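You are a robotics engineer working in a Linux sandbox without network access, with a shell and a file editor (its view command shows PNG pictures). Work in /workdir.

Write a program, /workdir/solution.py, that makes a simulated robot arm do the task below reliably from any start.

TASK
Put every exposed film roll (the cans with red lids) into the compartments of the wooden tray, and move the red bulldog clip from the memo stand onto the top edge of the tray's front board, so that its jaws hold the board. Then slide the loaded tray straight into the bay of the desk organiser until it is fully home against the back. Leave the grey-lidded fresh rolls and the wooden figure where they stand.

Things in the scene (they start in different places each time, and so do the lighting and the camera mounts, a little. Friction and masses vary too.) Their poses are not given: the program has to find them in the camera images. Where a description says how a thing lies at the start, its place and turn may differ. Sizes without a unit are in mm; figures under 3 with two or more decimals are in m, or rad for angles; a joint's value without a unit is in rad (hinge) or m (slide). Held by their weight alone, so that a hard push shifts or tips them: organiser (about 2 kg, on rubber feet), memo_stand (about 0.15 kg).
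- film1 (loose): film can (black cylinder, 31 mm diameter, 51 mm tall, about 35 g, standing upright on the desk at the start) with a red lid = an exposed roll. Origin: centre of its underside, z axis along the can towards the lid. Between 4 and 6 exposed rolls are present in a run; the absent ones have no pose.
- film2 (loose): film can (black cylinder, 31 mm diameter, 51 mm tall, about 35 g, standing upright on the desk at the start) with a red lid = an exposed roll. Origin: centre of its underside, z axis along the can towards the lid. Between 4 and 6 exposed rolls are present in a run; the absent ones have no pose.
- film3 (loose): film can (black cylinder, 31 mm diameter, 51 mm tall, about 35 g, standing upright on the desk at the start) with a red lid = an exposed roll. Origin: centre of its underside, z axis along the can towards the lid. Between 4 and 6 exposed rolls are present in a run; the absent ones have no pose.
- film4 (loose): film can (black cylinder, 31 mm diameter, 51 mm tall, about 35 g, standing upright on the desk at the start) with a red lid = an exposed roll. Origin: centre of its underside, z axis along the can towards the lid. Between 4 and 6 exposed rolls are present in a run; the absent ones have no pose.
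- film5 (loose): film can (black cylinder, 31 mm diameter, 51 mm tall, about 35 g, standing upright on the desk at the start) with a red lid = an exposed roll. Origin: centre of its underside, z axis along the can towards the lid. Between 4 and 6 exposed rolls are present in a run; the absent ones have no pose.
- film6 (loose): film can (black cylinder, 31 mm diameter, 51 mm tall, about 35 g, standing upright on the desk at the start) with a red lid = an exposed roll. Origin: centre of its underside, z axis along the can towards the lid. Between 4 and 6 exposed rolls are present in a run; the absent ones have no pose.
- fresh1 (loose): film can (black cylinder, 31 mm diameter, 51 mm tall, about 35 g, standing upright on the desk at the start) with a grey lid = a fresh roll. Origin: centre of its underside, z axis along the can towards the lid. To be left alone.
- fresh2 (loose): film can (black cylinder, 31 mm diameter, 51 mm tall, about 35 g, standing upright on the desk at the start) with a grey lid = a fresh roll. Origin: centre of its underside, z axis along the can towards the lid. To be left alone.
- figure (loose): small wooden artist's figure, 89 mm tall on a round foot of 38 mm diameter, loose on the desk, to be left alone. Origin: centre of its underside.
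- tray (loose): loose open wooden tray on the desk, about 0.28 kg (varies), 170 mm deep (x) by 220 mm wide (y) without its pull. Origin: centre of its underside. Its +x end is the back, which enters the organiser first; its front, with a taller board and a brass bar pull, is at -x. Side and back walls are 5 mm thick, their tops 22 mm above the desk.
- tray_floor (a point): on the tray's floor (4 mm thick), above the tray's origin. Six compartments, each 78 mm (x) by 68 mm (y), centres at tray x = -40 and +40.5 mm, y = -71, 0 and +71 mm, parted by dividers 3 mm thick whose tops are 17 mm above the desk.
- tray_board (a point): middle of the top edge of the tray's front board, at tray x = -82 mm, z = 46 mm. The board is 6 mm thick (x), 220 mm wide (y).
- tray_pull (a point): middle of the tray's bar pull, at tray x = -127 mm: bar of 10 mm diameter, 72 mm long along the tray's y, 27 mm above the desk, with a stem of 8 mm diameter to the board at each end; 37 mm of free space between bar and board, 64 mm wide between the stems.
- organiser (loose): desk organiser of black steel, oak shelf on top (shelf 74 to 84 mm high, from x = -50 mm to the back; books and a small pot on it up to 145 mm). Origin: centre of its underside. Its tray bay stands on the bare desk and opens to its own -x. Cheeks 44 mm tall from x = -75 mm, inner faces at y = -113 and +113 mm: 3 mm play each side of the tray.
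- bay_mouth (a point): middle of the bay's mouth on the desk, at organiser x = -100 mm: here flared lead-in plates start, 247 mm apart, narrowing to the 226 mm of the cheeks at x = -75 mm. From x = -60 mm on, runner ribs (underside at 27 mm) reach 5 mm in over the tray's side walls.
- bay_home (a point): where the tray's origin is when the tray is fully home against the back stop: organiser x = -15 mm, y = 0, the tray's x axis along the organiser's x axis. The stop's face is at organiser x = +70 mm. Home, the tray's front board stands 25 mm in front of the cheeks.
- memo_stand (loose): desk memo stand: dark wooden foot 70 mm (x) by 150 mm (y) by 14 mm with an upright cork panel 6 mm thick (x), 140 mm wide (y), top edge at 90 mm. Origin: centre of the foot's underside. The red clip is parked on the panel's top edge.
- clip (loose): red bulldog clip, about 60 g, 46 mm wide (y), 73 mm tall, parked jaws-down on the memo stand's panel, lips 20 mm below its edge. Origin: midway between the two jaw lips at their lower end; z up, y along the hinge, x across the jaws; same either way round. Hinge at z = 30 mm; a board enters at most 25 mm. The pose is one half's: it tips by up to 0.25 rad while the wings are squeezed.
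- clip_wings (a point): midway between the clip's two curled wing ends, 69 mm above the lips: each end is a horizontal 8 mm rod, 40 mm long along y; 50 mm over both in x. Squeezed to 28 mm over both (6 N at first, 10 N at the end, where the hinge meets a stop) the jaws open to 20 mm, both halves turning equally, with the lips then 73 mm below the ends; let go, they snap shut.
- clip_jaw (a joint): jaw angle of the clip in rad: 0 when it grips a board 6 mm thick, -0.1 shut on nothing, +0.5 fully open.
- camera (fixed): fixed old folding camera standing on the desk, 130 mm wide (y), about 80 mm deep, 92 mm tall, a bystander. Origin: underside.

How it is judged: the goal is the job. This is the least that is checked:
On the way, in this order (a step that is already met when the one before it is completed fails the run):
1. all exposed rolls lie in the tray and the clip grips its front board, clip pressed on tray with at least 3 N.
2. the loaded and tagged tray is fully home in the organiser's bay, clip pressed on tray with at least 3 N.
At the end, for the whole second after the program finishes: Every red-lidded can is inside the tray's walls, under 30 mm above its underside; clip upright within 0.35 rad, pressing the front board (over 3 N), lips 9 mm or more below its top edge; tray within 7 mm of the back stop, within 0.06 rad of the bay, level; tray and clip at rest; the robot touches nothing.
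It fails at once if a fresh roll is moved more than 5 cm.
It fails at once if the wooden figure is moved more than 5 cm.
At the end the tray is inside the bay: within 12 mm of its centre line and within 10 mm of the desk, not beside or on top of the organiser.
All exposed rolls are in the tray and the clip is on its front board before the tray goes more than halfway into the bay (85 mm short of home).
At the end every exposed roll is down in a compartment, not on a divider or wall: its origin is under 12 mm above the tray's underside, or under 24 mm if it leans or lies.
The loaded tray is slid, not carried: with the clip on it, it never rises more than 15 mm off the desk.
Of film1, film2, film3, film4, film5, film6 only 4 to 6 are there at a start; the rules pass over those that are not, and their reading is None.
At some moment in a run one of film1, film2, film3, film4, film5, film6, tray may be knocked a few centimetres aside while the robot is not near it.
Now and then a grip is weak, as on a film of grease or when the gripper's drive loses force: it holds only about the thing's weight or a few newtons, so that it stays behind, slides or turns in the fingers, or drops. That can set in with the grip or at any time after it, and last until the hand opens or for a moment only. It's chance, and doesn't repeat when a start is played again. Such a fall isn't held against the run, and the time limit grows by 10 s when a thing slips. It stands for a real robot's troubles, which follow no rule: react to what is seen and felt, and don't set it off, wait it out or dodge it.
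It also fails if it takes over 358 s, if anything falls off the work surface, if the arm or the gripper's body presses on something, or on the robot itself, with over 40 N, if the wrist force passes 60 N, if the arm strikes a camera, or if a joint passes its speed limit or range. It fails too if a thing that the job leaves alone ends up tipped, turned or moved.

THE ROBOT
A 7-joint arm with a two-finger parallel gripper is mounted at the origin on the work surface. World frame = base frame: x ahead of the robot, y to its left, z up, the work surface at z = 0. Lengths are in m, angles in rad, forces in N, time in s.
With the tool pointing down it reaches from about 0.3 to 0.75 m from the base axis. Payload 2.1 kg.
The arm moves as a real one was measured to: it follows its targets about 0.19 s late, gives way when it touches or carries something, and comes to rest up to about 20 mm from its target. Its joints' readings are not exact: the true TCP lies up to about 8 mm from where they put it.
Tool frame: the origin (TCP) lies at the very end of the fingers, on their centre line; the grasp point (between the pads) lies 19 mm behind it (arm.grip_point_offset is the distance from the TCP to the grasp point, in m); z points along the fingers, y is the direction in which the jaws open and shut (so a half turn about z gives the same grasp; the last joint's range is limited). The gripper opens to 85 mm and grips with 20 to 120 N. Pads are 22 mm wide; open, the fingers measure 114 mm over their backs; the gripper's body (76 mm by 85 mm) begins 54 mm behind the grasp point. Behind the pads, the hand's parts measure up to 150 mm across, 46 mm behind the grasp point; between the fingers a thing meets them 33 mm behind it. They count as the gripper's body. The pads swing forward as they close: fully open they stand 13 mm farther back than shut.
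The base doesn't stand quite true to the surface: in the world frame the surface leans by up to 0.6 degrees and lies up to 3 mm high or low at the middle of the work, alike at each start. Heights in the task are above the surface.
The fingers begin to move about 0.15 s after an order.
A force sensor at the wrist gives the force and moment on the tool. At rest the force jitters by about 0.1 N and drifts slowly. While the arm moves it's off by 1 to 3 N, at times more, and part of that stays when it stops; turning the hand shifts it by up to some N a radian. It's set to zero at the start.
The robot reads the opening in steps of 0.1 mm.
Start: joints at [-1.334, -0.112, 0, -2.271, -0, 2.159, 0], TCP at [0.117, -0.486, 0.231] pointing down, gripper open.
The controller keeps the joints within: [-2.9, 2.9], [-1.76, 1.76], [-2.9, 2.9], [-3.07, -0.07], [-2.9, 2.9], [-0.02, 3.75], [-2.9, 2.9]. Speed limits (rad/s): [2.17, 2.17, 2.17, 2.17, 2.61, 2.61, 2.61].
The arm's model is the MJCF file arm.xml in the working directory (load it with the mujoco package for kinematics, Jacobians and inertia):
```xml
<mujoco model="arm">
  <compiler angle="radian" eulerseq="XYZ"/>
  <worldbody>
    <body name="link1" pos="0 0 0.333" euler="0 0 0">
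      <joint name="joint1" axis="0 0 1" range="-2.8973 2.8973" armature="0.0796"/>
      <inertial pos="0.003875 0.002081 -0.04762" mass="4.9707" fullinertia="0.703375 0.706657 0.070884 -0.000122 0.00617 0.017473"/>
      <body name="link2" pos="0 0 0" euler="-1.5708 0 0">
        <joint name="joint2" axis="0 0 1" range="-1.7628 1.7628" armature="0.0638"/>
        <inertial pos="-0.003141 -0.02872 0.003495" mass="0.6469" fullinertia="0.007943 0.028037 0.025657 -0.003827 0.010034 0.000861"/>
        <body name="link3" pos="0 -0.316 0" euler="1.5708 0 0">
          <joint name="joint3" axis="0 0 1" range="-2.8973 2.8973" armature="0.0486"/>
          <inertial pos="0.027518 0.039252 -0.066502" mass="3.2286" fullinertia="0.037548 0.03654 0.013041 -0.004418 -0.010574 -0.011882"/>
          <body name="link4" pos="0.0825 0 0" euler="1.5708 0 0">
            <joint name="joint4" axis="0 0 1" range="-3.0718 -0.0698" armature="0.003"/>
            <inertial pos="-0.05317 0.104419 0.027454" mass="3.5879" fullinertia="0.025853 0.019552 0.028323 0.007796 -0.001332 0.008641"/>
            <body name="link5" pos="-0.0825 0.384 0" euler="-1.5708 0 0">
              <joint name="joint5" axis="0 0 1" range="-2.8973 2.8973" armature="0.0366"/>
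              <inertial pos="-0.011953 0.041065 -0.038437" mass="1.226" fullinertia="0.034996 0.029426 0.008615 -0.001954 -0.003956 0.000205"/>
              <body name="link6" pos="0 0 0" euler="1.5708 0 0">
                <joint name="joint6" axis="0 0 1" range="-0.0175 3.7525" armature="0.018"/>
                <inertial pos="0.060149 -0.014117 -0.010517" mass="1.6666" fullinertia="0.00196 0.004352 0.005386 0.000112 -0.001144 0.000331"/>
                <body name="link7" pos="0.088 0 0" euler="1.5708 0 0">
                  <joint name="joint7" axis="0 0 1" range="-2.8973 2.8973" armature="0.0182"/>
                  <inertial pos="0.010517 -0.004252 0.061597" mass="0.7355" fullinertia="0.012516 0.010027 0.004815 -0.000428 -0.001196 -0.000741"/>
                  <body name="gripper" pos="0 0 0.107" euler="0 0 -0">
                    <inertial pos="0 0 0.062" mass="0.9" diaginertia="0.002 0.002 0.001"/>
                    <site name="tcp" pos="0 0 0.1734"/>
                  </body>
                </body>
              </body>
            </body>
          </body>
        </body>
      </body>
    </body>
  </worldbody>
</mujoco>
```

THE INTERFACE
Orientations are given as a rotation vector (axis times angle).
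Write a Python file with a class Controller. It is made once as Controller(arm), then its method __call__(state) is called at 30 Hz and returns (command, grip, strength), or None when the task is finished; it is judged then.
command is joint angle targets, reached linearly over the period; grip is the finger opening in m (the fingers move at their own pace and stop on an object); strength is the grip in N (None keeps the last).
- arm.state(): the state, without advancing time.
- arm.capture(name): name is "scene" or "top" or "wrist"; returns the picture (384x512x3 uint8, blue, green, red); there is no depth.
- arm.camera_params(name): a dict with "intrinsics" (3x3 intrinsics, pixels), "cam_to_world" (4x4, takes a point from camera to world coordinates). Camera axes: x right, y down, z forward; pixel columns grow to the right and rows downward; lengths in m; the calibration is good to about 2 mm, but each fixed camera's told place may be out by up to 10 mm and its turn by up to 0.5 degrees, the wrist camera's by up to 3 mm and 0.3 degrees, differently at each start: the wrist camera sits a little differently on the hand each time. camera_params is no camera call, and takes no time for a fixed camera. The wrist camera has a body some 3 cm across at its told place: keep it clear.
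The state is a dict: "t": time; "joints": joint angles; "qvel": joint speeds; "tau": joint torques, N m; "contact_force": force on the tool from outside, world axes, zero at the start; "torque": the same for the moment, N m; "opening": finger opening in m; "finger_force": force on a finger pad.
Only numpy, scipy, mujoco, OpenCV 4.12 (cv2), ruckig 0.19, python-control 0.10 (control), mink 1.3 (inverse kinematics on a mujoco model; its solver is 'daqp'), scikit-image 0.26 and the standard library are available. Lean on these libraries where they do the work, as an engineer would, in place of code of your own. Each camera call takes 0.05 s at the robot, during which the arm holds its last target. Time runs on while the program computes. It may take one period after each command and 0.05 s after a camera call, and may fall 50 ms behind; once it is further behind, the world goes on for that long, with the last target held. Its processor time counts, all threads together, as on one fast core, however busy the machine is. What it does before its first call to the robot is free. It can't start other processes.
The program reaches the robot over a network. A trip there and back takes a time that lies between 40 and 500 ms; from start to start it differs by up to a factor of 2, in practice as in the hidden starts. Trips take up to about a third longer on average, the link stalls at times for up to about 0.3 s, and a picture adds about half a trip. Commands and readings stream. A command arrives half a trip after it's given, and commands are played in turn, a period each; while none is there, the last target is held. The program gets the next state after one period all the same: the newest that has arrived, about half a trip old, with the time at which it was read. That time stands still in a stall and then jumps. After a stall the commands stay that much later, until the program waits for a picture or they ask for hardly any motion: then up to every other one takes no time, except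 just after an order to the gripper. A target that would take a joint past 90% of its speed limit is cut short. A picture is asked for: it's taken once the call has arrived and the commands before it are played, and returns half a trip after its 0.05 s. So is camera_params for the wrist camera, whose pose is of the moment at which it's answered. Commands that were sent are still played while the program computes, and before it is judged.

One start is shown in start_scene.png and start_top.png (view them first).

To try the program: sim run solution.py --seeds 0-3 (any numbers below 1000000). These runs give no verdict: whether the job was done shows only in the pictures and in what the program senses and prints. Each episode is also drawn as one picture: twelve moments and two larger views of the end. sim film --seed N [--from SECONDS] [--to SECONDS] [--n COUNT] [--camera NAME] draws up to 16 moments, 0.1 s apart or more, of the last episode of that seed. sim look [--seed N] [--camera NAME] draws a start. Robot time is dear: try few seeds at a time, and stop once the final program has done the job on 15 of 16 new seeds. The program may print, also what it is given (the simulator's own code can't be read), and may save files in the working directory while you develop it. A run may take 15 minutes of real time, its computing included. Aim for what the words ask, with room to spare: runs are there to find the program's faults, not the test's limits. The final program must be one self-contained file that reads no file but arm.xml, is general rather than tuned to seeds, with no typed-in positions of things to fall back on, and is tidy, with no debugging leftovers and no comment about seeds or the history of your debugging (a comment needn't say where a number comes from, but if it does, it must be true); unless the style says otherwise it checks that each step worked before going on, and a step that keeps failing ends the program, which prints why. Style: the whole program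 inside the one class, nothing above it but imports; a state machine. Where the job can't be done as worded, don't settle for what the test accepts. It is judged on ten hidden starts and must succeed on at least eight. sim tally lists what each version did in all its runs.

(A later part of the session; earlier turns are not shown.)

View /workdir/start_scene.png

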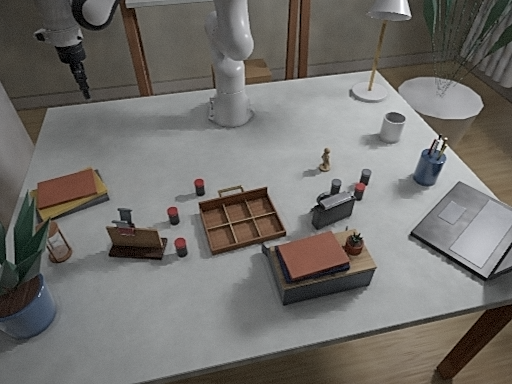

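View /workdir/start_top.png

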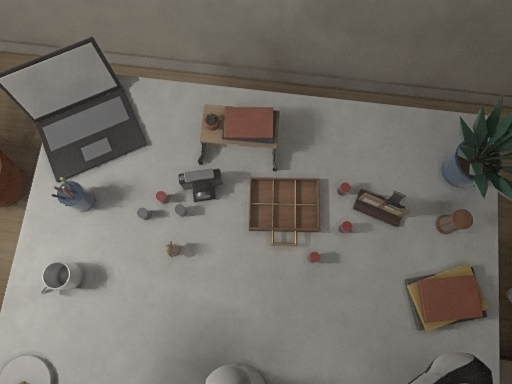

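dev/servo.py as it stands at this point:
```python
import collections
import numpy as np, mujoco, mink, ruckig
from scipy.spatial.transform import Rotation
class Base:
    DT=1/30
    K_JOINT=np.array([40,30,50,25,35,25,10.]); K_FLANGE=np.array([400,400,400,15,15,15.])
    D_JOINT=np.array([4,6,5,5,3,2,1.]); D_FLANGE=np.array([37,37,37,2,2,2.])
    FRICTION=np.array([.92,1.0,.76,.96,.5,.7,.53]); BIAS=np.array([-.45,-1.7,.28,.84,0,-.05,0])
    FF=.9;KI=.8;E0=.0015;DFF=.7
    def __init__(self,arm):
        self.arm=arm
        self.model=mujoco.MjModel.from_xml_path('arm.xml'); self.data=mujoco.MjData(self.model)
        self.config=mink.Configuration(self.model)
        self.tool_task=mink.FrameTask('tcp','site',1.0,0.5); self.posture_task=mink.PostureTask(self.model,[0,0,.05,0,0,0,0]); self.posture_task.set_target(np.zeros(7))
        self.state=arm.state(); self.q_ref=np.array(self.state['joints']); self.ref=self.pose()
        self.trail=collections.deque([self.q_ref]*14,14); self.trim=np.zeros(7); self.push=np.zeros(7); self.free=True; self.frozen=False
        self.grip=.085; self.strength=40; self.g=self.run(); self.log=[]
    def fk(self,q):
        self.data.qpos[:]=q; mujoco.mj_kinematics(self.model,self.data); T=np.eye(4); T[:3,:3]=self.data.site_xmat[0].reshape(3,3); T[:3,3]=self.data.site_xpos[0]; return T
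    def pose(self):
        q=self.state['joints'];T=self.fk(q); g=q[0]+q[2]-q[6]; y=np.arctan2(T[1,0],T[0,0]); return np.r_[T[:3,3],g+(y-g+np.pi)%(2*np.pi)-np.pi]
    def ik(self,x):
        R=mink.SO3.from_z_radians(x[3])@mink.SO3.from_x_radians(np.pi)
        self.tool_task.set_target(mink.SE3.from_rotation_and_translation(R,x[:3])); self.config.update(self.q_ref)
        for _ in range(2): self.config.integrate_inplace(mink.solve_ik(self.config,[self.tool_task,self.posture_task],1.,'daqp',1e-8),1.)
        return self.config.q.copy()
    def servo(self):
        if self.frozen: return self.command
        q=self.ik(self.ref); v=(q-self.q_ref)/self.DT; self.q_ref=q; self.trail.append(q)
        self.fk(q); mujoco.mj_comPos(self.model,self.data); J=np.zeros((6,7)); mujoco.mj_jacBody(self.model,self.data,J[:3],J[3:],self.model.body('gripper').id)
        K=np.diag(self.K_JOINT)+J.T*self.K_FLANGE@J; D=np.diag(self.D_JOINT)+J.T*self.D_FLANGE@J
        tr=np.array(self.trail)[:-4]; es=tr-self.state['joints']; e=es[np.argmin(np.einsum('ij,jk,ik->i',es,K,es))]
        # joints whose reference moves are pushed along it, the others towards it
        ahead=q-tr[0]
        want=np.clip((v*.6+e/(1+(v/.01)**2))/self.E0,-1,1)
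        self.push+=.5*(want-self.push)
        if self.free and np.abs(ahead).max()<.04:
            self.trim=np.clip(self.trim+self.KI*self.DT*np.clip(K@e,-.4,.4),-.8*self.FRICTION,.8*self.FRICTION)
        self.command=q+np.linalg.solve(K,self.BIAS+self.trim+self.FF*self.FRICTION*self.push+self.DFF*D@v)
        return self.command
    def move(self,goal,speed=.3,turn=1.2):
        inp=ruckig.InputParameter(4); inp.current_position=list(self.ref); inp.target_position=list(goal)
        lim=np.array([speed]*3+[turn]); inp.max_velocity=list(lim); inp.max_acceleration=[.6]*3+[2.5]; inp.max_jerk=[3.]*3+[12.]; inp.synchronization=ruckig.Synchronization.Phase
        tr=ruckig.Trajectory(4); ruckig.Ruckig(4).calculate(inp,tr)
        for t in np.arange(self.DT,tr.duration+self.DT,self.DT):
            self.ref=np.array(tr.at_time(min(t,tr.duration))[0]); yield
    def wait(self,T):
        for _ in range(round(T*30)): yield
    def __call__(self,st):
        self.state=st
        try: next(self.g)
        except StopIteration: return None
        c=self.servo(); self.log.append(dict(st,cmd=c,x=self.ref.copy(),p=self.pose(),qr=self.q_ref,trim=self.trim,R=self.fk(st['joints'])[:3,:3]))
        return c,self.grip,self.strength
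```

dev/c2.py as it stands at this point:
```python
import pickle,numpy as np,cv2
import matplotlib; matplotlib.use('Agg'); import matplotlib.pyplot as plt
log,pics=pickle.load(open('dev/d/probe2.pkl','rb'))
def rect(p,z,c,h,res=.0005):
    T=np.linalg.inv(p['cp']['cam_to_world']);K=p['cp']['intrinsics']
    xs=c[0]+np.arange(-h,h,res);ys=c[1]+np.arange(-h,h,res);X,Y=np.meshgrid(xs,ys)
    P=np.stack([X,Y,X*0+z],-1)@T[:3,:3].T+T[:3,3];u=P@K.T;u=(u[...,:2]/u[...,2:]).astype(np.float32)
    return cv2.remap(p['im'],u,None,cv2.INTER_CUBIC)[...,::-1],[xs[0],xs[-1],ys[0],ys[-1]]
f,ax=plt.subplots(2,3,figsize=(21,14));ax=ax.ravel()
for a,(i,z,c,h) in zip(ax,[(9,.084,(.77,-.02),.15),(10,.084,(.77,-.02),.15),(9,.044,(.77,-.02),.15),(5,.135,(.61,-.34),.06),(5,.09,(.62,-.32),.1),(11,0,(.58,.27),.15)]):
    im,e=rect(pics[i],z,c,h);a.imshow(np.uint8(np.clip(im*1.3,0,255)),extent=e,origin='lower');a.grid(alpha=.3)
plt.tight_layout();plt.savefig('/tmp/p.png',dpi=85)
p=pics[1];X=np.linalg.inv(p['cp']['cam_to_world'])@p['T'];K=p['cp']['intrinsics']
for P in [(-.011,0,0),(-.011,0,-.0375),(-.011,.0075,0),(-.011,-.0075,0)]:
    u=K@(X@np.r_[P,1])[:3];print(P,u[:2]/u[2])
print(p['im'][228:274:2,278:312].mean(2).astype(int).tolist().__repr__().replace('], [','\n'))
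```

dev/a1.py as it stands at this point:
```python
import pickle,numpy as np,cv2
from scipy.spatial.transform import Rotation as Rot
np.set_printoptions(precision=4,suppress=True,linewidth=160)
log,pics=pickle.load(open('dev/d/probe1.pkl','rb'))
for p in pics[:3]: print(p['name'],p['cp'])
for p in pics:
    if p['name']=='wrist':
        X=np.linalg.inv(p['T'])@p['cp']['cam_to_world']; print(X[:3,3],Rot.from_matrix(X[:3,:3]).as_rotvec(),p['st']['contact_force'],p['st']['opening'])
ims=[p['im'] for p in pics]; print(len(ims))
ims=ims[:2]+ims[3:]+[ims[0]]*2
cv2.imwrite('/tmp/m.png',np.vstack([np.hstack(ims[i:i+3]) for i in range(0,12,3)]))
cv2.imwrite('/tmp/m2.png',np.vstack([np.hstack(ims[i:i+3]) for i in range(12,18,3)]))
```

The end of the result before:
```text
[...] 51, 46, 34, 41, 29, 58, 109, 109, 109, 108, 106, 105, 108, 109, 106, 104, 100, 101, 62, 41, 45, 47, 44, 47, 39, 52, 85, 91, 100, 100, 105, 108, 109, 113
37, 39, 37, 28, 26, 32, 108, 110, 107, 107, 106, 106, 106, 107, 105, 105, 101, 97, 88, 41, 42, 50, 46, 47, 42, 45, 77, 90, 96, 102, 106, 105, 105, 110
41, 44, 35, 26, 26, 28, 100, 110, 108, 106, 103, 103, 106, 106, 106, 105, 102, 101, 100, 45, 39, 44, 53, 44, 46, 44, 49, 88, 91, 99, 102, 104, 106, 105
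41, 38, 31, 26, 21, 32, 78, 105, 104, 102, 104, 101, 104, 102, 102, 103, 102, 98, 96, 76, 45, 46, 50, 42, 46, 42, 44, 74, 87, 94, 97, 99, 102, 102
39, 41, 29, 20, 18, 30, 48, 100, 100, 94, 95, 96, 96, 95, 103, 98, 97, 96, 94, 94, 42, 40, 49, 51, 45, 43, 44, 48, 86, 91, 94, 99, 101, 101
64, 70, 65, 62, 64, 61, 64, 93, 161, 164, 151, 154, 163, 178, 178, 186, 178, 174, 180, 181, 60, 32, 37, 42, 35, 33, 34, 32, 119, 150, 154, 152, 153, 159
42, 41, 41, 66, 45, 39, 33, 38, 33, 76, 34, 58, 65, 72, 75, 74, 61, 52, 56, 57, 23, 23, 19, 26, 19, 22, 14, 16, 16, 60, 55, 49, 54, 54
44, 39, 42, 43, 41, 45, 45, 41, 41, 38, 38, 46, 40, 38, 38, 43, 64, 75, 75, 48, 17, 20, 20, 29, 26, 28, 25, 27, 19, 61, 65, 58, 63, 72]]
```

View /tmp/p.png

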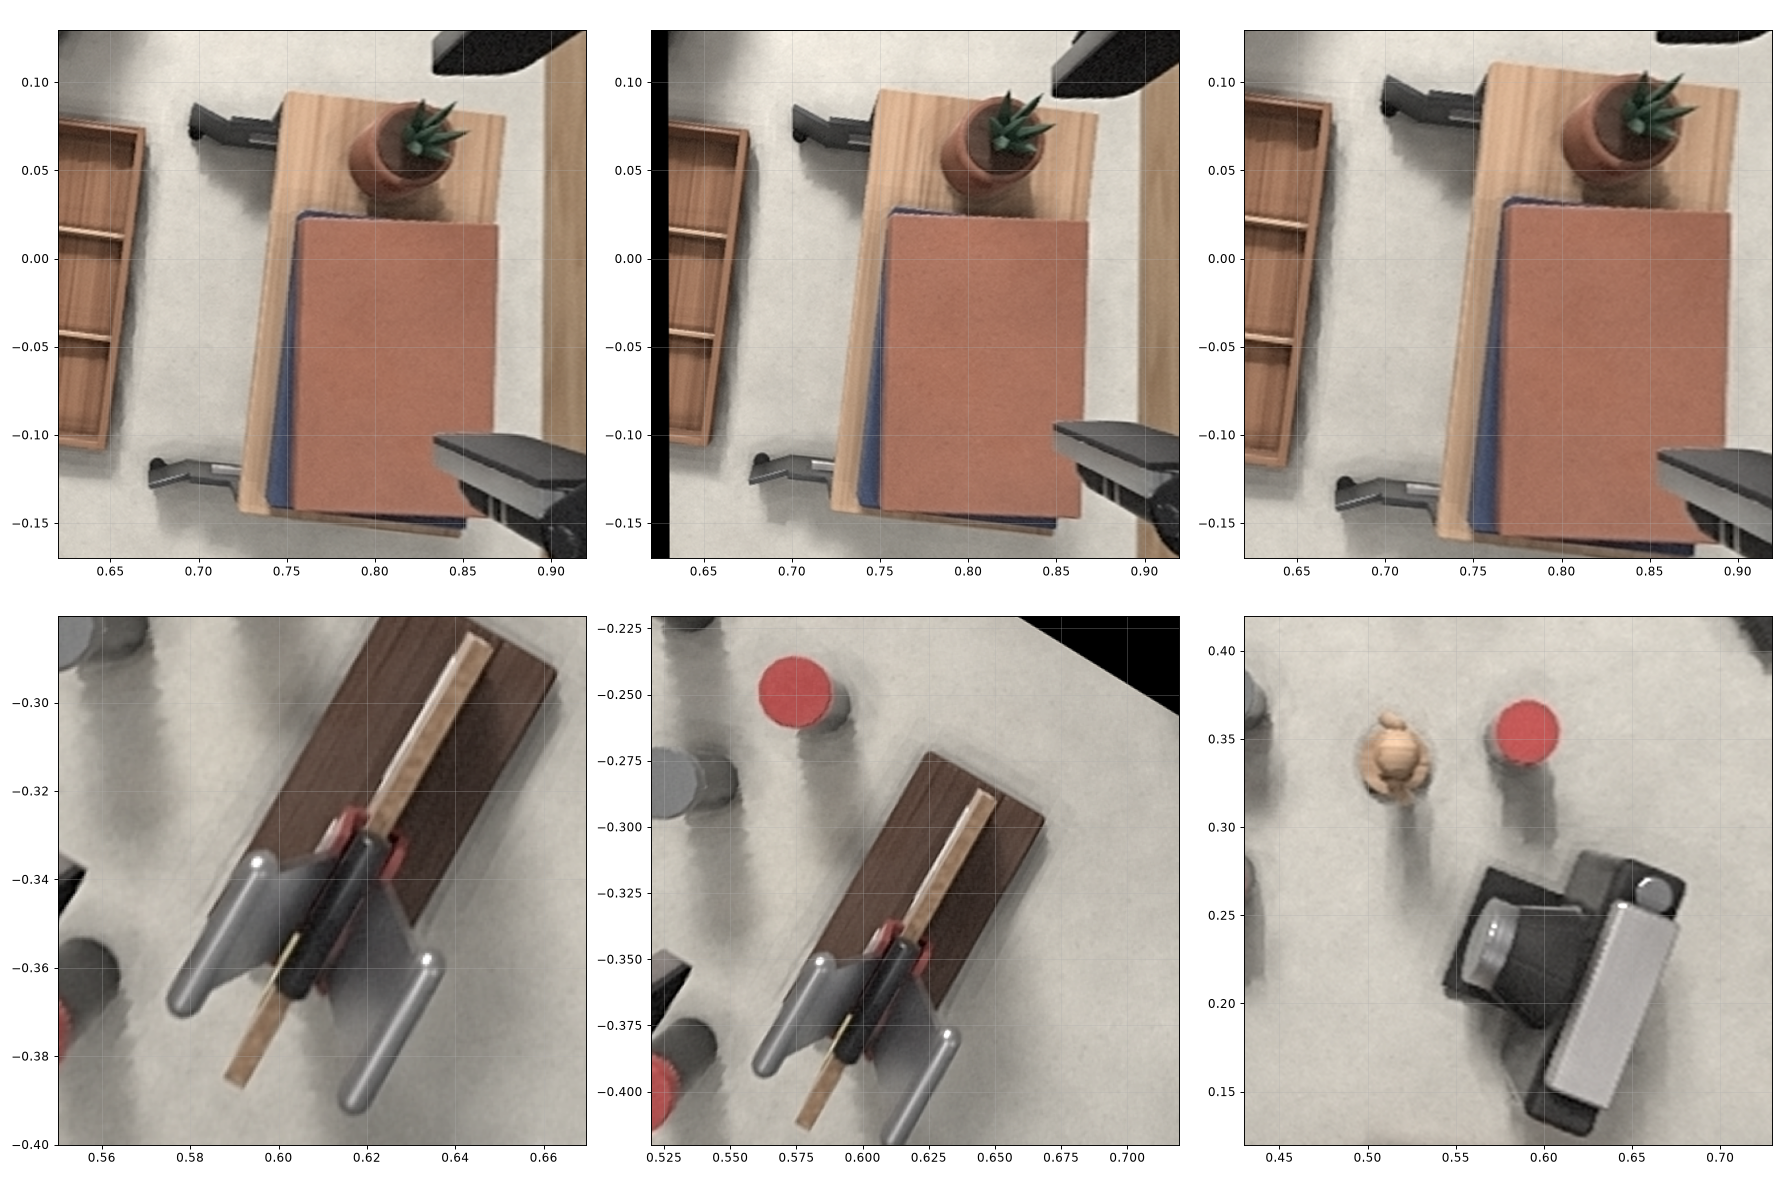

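```bash
cd /workdir; cat > solution.py <<'E'
import collections
import itertools
import types

import cv2
import mink
import mujoco
import numpy as np
import ruckig
from scipy import ndimage, optimize


class Controller:
    """Loads the exposed rolls, tags the tray with the clip and slides it into the organiser.

    A state machine: each state is a generator that yields once per control period and returns
    the name of the next state. A pose is (x, y, z, yaw); the hand always points down, with the
    wrist camera on its -x side. Lengths are in m.
    """

    class Setback(Exception):
        """A step did not work: the reason, and the state to go on with (None gives up)."""

    DT = 1 / 30
    TIME_LIMIT = 350.0
    TRIES = 4

    # The arm's impedance law, joint friction and torque offsets, fitted to recorded motion.
    K_JOINT = np.array([40, 30, 50, 25, 35, 25, 10.0])
    K_FLANGE = np.array([400, 400, 400, 15, 15, 15.0])
    D_JOINT = np.array([4, 6, 5, 5, 3, 2, 1.0])
    D_FLANGE = np.array([37, 37, 37, 2, 2, 2.0])
    FRICTION = np.array([0.92, 1.0, 0.76, 0.96, 0.5, 0.7, 0.53])
    BIAS = np.array([-0.4, -1.1, 0.35, 0.0, 0.0, -0.2, 0.0])
    SAG = 2.0

    OPEN = 0.085
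    TRAVEL_Z = 0.19
    REACH = (0.25, 0.74)
    LAST_JOINT = 2.6

    CAN_RADIUS, CAN_HEIGHT = 0.0155, 0.051
    LID_RADIUS, LID_HEIGHT = 0.0165, 0.007
    FLOOR_Z = 0.004
    CELL_HALF = np.array([0.039, 0.034])
    CELLS = np.array([(0.0405, 0), (0.0405, 0.071), (0.0405, -0.071),
                      (-0.04, 0), (-0.04, 0.071), (-0.04, -0.071)])
    BOARD_X, BOARD_Z, PULL_X = -0.082, 0.046, -0.127
    PANEL_Z = 0.09
    CLIP_Y = 0.078          # along the board, clear of the hand when that holds the pull
    CLIP_GRIP = 0.031       # TCP above the edge that the parked clip sits on
    HOME_X = -0.015
    ENTRY_X = -0.185        # the tray's origin in the organiser when its back is at the mouth

    # Boxes (x0, x1, y0, y1, z0, z1) in each thing's own frame.
    TRAY = [(-0.085, 0.085, -0.11, 0.11, 0, 0.022), (-0.085, -0.079, -0.11, 0.11, 0, 0.046)]
    PULL = (-0.132, -0.085, -0.04, 0.04, 0.022, 0.032)
    SHELF = (-0.05, 0.075, -0.12, 0.12, 0.074, 0.084)
    CHEEKS = [(-0.102, 0.075, 0.113, 0.128, 0, 0.044), (-0.102, 0.075, -0.128, -0.113, 0, 0.044)]
    FOOT = (-0.035, 0.035, -0.075, 0.075, 0, 0.014)

    # The desk map: corner, cell size, and number of cells in x and y.
    MAP_ORIGIN, MAP_STEP, MAP_SHAPE = np.array([0.0, -0.75]), 0.0025, (400, 600)

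    def __init__(self, arm):
        cv2.setNumThreads(1)
        self.arm = arm
        self.model = mujoco.MjModel.from_xml_path("arm.xml")
        self.data = mujoco.MjData(self.model)
        self.config = mink.Configuration(self.model)
        self.tool_task = mink.FrameTask("tcp", "site", position_cost=1.0, orientation_cost=0.5)
        self.elbow_task = mink.PostureTask(self.model, cost=[0, 0, 0.05, 0, 0, 0, 0])
        self.elbow_task.set_target(np.zeros(7))

        self.state = arm.state()
        self.forces = collections.deque([np.zeros(3)] * 8, maxlen=8)
        self.q_ref = np.array(self.state["joints"])
        self.command = self.q_ref
        self.trail = collections.deque([self.q_ref] * 14, maxlen=14)
        self.ref = self.hand_pose()
        self.park = self.ref.copy()
        self.trim, self.nudge = np.zeros(7), np.zeros(7)
        self.trimming, self.frozen = True, False
        self.grip, self.strength = self.OPEN, 30.0

        self.lens = self.mount = None
        self.desk_z = 0.0
        self.tray = self.organiser = self.stand = None
        self.free = np.zeros(self.MAP_SHAPE, bool)
        self.fresh, self.leads, self.dismissed, self.loaded = [], [], [], []
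        self.roll_count = 0
        self.roll = None
        self.clip_side = 0
        self.tagged = False

        self.states = {step.__name__: step for step in (
            self.calibrate, self.survey, self.find_roll, self.pick_roll, self.place_roll,
            self.count_rolls, self.search_rolls, self.pick_clip, self.place_clip, self.check_clip,
            self.check_lane, self.line_up, self.push_home, self.check_home)}
        self.setbacks = collections.Counter()
        self.name, self.step = "calibrate", self.calibrate()

    def __call__(self, state):
        self.state = state
        self.forces.append(np.array(state["contact_force"]))
        if state["t"] > self.TIME_LIMIT:
            self.report("giving up: out of time")
            return None
        while self.name is not None:
            try:
                next(self.step)
                return self.servo(), self.grip, self.strength
            except StopIteration as done:
                self.setbacks[self.name] = 0
                self.enter(done.value)
            except self.Setback as setback:
                reason, resume = setback.args
                self.setbacks[self.name] += 1
                self.setbacks[reason] += 1
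                if self.setbacks[self.name] >= self.TRIES or self.setbacks[reason] > self.TRIES:
                    resume = None
                self.report(reason if resume else "giving up: " + reason)
                self.enter(resume)
        return None

    def enter(self, name):
        self.name = name
        self.step = self.states[name]() if name else None
        self.trimming = True

    def report(self, text):
        print(f"{self.state['t']:6.1f} s  {self.name}: {text}")

    # ------------------------------------------------------------------ states

    def calibrate(self):
        """Correct the wrist camera's place along the jaws from the seam between the shut pads."""
        yield from self.set_grip(0.0)
        yield from self.hold_still()
        params = self.arm.camera_params("wrist")
        self.lens = np.array(params["intrinsics"])
        self.mount = np.linalg.inv(self.tool_frame(self.arm.state()["joints"])) @ params["cam_to_world"]
        view = yield from self.picture("wrist")
        shifts = np.arange(-0.006, 0.006, 0.0001)
        tool = self.tool_frame(self.state["joints"])

        def strip(y):
            points = [[(-0.011, y + shift, -z) for z in np.arange(0.008, 0.031, 0.002)] for shift in shifts]
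            return self.sample(view.value, self.project(view, points @ tool[:3, :3].T + tool[:3, 3])).mean(1)

        contrast = strip(-0.0022) + strip(0.0022) - strip(-0.0007) - strip(0.0007)
        if contrast.max() < 0.15:
            raise self.Setback("the seam between the pads is not visible", "calibrate")
        self.mount[1, 3] -= shifts[contrast > 0.8 * contrast.max()].mean()
        self.grip = self.OPEN
        return "survey"

    def survey(self):
        """Find everything roughly in the top picture, then measure the tray and the organiser."""
        view = yield from self.picture("top")
        ahead, turns = np.array([0.55, 0, 0, 0]), np.arange(-0.9, 0.91, 0.06)
        for thing in ("organiser", "tray", "stand"):
            pose, score = self.locate(view, thing, ahead, (0.35, 0.55), turns, 0.005)
            if score < 0.45:
                raise self.Setback(f"the {thing} is not in the top picture", "survey")
            setattr(self, thing, pose)
            if thing != "stand":
                boxes = self.TRAY if thing == "tray" else [self.SHELF]
                view.valid[self.silhouette(view, pose, boxes) > 0] = 0
        self.leads = self.red_spots(view)
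        yield from self.look_at_tray()
        yield from self.look_at_organiser()
        self.report(f"{len(self.leads)} exposed rolls in sight")
        self.roll_count = len(self.leads)
        return "find_roll"

    def find_roll(self):
        """Look straight down on the next place where a roll is thought to be."""
        if not self.leads:
            return "count_rolls"
        self.leads.sort(key=lambda lead: np.linalg.norm(lead - self.tray[:2]))
        lead = self.leads.pop(0)
        self.grip = self.OPEN
        yaw = np.arctan2(lead[1], lead[0])
        view = yield from self.look_from(self.compose([*lead, self.TRAVEL_Z + 0.02, yaw], (0.05, 0, 0, 0)))
        rolls = [roll for roll in self.rolls_in(view) if self.cell_of(roll) is None]
        mine = [roll for roll in rolls if self.distance(roll.pose, [lead]) < 0.09
                and self.distance(roll.pose, [lead]) < self.distance(roll.pose, self.leads)]
        if not mine:
            self.dismissed.append(lead)
            return "find_roll"
        self.roll = min(mine, key=lambda roll: self.distance(roll.pose, [lead]))
        self.roll.neighbours = [roll for roll in rolls if roll is not self.roll]
        return "pick_roll"

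    def pick_roll(self):
        """Take the roll with the hand turned to where there is most room."""
        roll, opening = self.roll, 0.05
        yaw = self.roomiest_yaw(roll, opening)
        view = yield from self.look_from([*roll.pose[:2], self.TRAVEL_Z - 0.02, yaw])
        seen = min(self.rolls_in(view), key=lambda r: self.distance(r.pose, [roll.pose]), default=None)
        if seen is None or self.distance(seen.pose, [roll.pose]) > 0.015 or seen.upright != roll.upright:
            self.leads.append(roll.pose[:2])
            raise self.Setback("the roll is not where it was", "find_roll")
        self.grip = opening
        grasp = np.r_[seen.pose[:2], seen.pose[2] + (0.026 if roll.upright else 0.003), yaw]
        yield from self.move(grasp + (0, 0, 0.085, 0), 0.2)
        yield from self.settle(0.002)
        touched = yield from self.feel(grasp, 0.08 if roll.upright else 0.04, 5.0)
        if touched and self.hand_pose()[2] > grasp[2] + 0.02:
            yield from self.rise()
            self.leads.append(roll.pose[:2])
            raise self.Setback("the hand met something on the way down to a roll", "find_roll")
        if touched:
            yield from self.move(self.ref + (0, 0, 0.004, 0), 0.05)
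        yield from self.set_grip(0.0, 40.0)
        self.roll.grip_height = self.hand_pose()[2] - seen.pose[2]
        if self.holds_roll():
            yield from self.move(self.ref + (0, 0, 0.05, 0), 0.12)
            yield from self.rise(until=lambda: not self.holds_roll())
        if not self.holds_roll():
            yield from self.lose_roll(opening)
        return "place_roll"

    def place_roll(self):
        """Stand or lay the roll in an empty compartment and check that it is down in it."""
        yield from self.move(self.tray_viewpoint(), until=lambda: not self.holds_roll())
        if not self.holds_roll():
            yield from self.lose_roll(0.05)
        view = yield from self.look_at_tray(held=(0.03, 0.02, 0.04))
        self.loaded = [roll for roll in self.rolls_in(view) if self.over_tray(roll.pose)] + [
            roll for roll in self.loaded if not self.in_sight(view, roll.pose + (0, 0, 0.04, 0), 20)]
        spots = [self.compose(self.tray, (*cell, 0, 0)) for cell in self.CELLS]
        room = [self.distance(spot, [roll.pose for roll in self.loaded]) for spot in spots]
        cell = int(np.argmax(np.minimum(room, 0.052)))
        x, y = self.CELLS[cell]
        x += 0.006 if x < 0 and self.roll.upright else 0
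        target = self.compose(self.tray, (x, y, self.FLOOR_Z + self.roll.grip_height, 0))
        yield from self.move([*target[:2], 0.13, target[3]], 0.2, until=lambda: not self.holds_roll())
        if self.holds_roll():
            yield from self.move(target + (0, 0, 0.03, 0), 0.15)
            yield from self.settle(0.003)
            yield from self.feel(target - (0, 0, 0.012, 0), 0.025, 2.5)
        if not self.holds_roll():
            yield from self.lose_roll(0.04)
        yield from self.set_grip(0.043)
        self.trimming = True
        yield from self.move(self.ref + (0, 0, 0.055, 0), 0.12)
        self.grip = self.OPEN
        yield from self.inspect_load()
        if self.distance(target, [roll.pose for roll in self.loaded if self.cell_of(roll) is not None]) > 0.04:
            raise self.Setback("the roll is not down in its compartment", "find_roll")
        self.report(f"{len(self.loaded)} in the tray")
        return "find_roll"

    def count_rolls(self):
        """Make sure that no exposed roll is left on the desk and that all are in compartments."""
        self.grip = self.OPEN
        yield from self.move(self.park)
        view = yield from self.picture("top")
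        self.leads = [spot for spot in self.red_spots(view) if self.distance(spot, self.dismissed) > 0.015]
        yield from self.inspect_load()
        self.leads = [lead for lead in self.leads
                      if self.distance(lead, [r.pose for r in self.loaded if self.cell_of(r) is not None]) > 0.035]
        if self.leads:
            raise self.Setback("something red is still outside the compartments", "find_roll")
        if len(self.loaded) < self.roll_count:
            raise self.Setback("a roll is missing", "search_rolls")
        return "check_lane" if self.tagged else "pick_clip"

    def search_rolls(self):
        """Sweep the reachable desk with the wrist camera."""
        for bearing, radius in [(-1.0, 0.5), (-0.6, 0.68), (0, 0.7), (0.6, 0.68), (1.0, 0.5),
                                (0.5, 0.42), (-0.4, 0.42)]:
            view = yield from self.look_from([radius * np.cos(bearing), radius * np.sin(bearing), 0.3, bearing])
            self.leads = [roll.pose[:2] for roll in self.rolls_in(view) if not self.over_tray(roll.pose)]
            if self.leads:
                return "find_roll"
        raise self.Setback("the missing roll is nowhere in sight", None)

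    def pick_clip(self):
        """Squeeze the clip's wings and lift it off the memo stand."""
        self.clip_side = self.roomier_side()
        turn = self.clip_side * np.pi / 2
        self.grip = self.OPEN
        clip = self.compose(self.stand, (0, self.clip_side * 0.03, 0, 0))
        for height in (0.24, 0.185):
            view = yield from self.look_from([*clip[:2], height, clip[3] + turn])
            self.stand = self.measure(view, "stand", self.stand)
            clip = self.clip_on(view, self.compose(self.stand, (0, 0, self.PANEL_Z, 0)), (-0.06, 0.06))
            if clip is None:
                raise self.Setback("the clip is not on the memo stand", "pick_clip")
        self.grip = 0.07
        grasp = self.compose(clip, (0, 0, self.CLIP_GRIP, turn))
        yield from self.move(grasp + (0, 0, 0.035, 0), 0.08)
        yield from self.settle(0.001)
        if (yield from self.feel(grasp, 0.03, 4.0)):
            yield from self.rise()
            raise self.Setback("the hand met something on the way down to the clip", "pick_clip")
        self.trimming = True
        yield from self.settle(0.001)
        yield from self.set_grip(0.0, 40.0, pace=0.04)
        if self.holds_clip():
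            yield from self.move(grasp + (0, 0, 0.035, 0), 0.03, until=lambda: not self.holds_clip())
        if not self.holds_clip():
            yield from self.set_grip(0.07, pace=0.05)
            yield from self.rise()
            raise self.Setback("the clip's wings are not held squeezed", "pick_clip")
        yield from self.rise()
        return "place_clip"

    def place_clip(self):
        """Lower the open jaws over the front board until the hinge meets its edge, and let go."""
        def spot():
            return self.compose(self.tray, (self.BOARD_X, self.clip_side * self.CLIP_Y,
                                            self.BOARD_Z + self.CLIP_GRIP, self.clip_side * np.pi / 2))

        for height in (0.2, 0.165):
            view = yield from self.look_from([*spot()[:2], height, spot()[3]], held=(0.028, 0.022, 0.07), speed=0.2)
            self.tray = self.measure(view, "tray", self.tray)
        if self.state["opening"] < 0.02:
            raise self.Setback("the clip fell out of the hand", "pick_clip")
        if not self.holds_clip():
            yield from self.set_grip(0.0, 80.0)
            raise self.Setback("the clip's jaws are not open", "place_clip")
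        target = spot()
        yield from self.move(target + (0, 0, 0.042, 0), 0.08)
        yield from self.settle(0.001)
        touched = yield from self.feel(target - (0, 0, 0.016, 0), 0.018, 2.5)
        if touched and self.hand_pose()[2] > target[2] + 0.012:
            yield from self.rise()
            raise self.Setback("the clip's lips did not pass the board's edge", "place_clip")
        yield from self.move(self.ref + (0, 0, 0.002, 0), 0.02)
        yield from self.set_grip(0.066, pace=0.04)
        self.trimming = True
        yield from self.move(self.ref + (0, 0, 0.045, 0), 0.06)
        return "check_clip"

    def check_clip(self):
        self.grip = self.OPEN
        y = self.clip_side * self.CLIP_Y
        view = yield from self.look_from(self.compose(self.tray, (self.BOARD_X, y, 0.16, self.clip_side * np.pi / 2)))
        self.tray = self.measure(view, "tray", self.tray)
        edge = self.compose(self.tray, (self.BOARD_X, 0, self.BOARD_Z, 0))
        if self.clip_on(view, edge, (y - 0.025, y + 0.025)) is None:
            raise self.Setback("the clip is not upright on the front board", "check_clip")
        self.tagged = True
        self.report("the clip is on the front board")
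        return "check_lane"

    def check_lane(self):
        """Check the load and see whether the tray stands square in front of the bay."""
        self.grip = self.OPEN
        yield from self.look_at_organiser()
        yield from self.inspect_load()
        if self.leads:
            raise self.Setback("a roll has left its compartment", "find_roll")
        if len(self.loaded) < self.roll_count:
            raise self.Setback("a roll is missing from the tray", "count_rolls")
        x, y, _, yaw = self.relative(self.organiser, self.tray)
        self.report(f"the tray is {1e3 * y:.1f} mm and {yaw:.3f} rad off the bay's line")
        square = abs(y + 0.085 * yaw) < 0.005 and abs(yaw) < 0.03
        return "push_home" if square and x > self.ENTRY_X - 0.13 else "line_up"

    def line_up(self):
        """Slide the tray by its pull onto the bay's centre line, round whatever stands near."""
        self.setbacks["line-ups"] += 1
        if self.setbacks["line-ups"] > self.TRIES:
            raise self.Setback("the tray will not line up with the bay", None)
        if self.setbacks["line-ups"] == 1:
            for side in (-1, 1):
                yield from self.look_from(self.compose(self.organiser, (self.ENTRY_X - 0.03, side * 0.16, 0.28, 0)))
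            yield from self.look_at_tray()
        path = self.plan_slide()
        yield from self.take_pull()
        for pose in path:
            if (yield from self.feel(self.pull_grasp(pose, press=0.002), 0.05, 11.0, turn=0.3, along=False)):
                yield from self.release_pull()
                raise self.Setback("the tray met something while being lined up", "check_lane")
        for _ in range(2):
            miss = self.pull_grasp(path[-1]) - self.hand_pose()
            yield from self.move(self.ref + np.clip(miss * (1, 1, 0, 1), -0.03, 0.03), 0.03, turn=0.2)
            yield from self.wait(0.6)
        yield from self.release_pull()
        return "check_lane"

    def push_home(self):
        """Push the tray straight in until the back stop holds it."""
        yield from self.take_pull()
        start = self.relative(self.organiser, self.tray)[0]
        tare = self.force(8)
        for x, speed in ((self.ENTRY_X - 0.01, 0.05), (self.ENTRY_X + 0.05, 0.025),
                         (self.HOME_X - 0.015, 0.04), (self.HOME_X + 0.03, 0.012)):
            pose = self.compose(self.organiser, (x, 0, 0, 0))
            if x > start and (yield from self.feel(self.pull_grasp(pose, press=0.002), speed, 9.0,
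                                                   turn=0.1, tare=tare, linger=0)):
                break
        yield from self.release_pull()
        return "check_home"

    def check_home(self):
        self.grip = self.OPEN
        view = yield from self.look_at_organiser()
        self.tray = self.measure(view, "tray front", self.tray)
        x, y, _, yaw = self.relative(self.organiser, self.tray)
        gap = self.HOME_X - x
        self.report(f"the tray is {1e3 * gap:.1f} mm from the stop, {1e3 * y:.1f} mm and {yaw:.3f} rad off the line")
        if gap > 0.0035 or abs(y) > 0.008 or abs(yaw) > 0.045:
            raise self.Setback("the tray is not home", "push_home" if x > self.ENTRY_X + 0.04 else "check_lane")
        edge, y = self.compose(self.tray, (self.BOARD_X, 0, self.BOARD_Z, 0)), self.clip_side * self.CLIP_Y
        view = yield from self.look_from(self.compose(edge, (0, y, 0.14, self.clip_side * np.pi / 2)))
        if self.clip_on(view, edge, (y - 0.025, y + 0.025)) is None:
            raise self.Setback("the clip is no longer on the front board", "check_home")
        self.report("done")
        return None

    # ------------------------------------------------------------------ shared steps

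    def holds_roll(self):
        return 0.024 < self.state["opening"] < 0.04

    def holds_clip(self):
        return 0.02 < self.state["opening"] < 0.034

    def lose_roll(self, opening):
        self.leads.append(self.hand_pose()[:2])
        yield from self.set_grip(opening)
        yield from self.rise()
        raise self.Setback("the roll slipped out of the hand", "find_roll")

    def tray_viewpoint(self):
        return self.compose([*self.tray[:2], 0.225, self.tray[3]], (0.025, 0, 0, 0))

    def look_at_tray(self, held=None):
        """Measure the tray from above, and again from a better place if it has moved."""
        for _ in range(3):
            view = yield from self.look_from(self.tray_viewpoint(), held)
            before, self.tray = self.tray, self.measure(view, "tray", self.tray)
            self.loaded = [types.SimpleNamespace(**{**vars(roll), "pose": self.compose(
                self.tray, self.relative(before, roll.pose))}) for roll in self.loaded]
            if self.distance(self.tray, [before]) < 0.02:
                break
        self.desk_z = self.tray[2]
        return view

    def look_at_organiser(self):
        view = yield from self.look_from(self.compose([*self.organiser[:2], 0.24, self.organiser[3]], (-0.07, 0, 0, 0)))
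        self.organiser = self.measure(view, "organiser", self.organiser)
        return view

    def inspect_load(self):
        """List the rolls in the tray; those on a divider or wall become leads to pick up again."""
        view = yield from self.look_at_tray()
        self.loaded = [roll for roll in self.rolls_in(view) if self.over_tray(roll.pose)]
        for roll in self.loaded:
            if self.cell_of(roll) is None and self.distance(roll.pose, self.leads) > 0.025:
                self.leads.append(roll.pose[:2])

    def pull_grasp(self, tray, press=0.0):
        pose = self.compose(tray, (self.PULL_X, 0, 0, self.clip_side * np.pi / 2))
        pose[2] = self.tray[2] + 0.012 - press
        return pose

    def take_pull(self):
        grasp = self.pull_grasp(self.tray)
        self.grip = 0.034
        yield from self.move([*grasp[:2], 0.16, grasp[3]])
        yield from self.move(grasp + (0, 0, 0.055, 0), 0.15)
        yield from self.settle(0.0015)
        touched = yield from self.feel(grasp, 0.04, 4.0)
        if touched and self.hand_pose()[2] > grasp[2] + 0.008:
            yield from self.rise()
            raise self.Setback("the hand met something on the way down to the pull", self.recheck())
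        yield from self.set_grip(0.0, 80.0)
        if not 0.005 < self.state["opening"] < 0.016:
            yield from self.set_grip(0.03)
            yield from self.rise()
            raise self.Setback("the pull is not between the fingers", self.recheck())

    def release_pull(self):
        self.halt()
        yield from self.wait(0.5)
        hand = self.hand_pose()
        height = self.tray[2]
        self.tray = self.compose(self.compose(hand, (0, 0, 0, -self.clip_side * np.pi / 2)), (-self.PULL_X, 0, 0, 0))
        self.tray[2] = height
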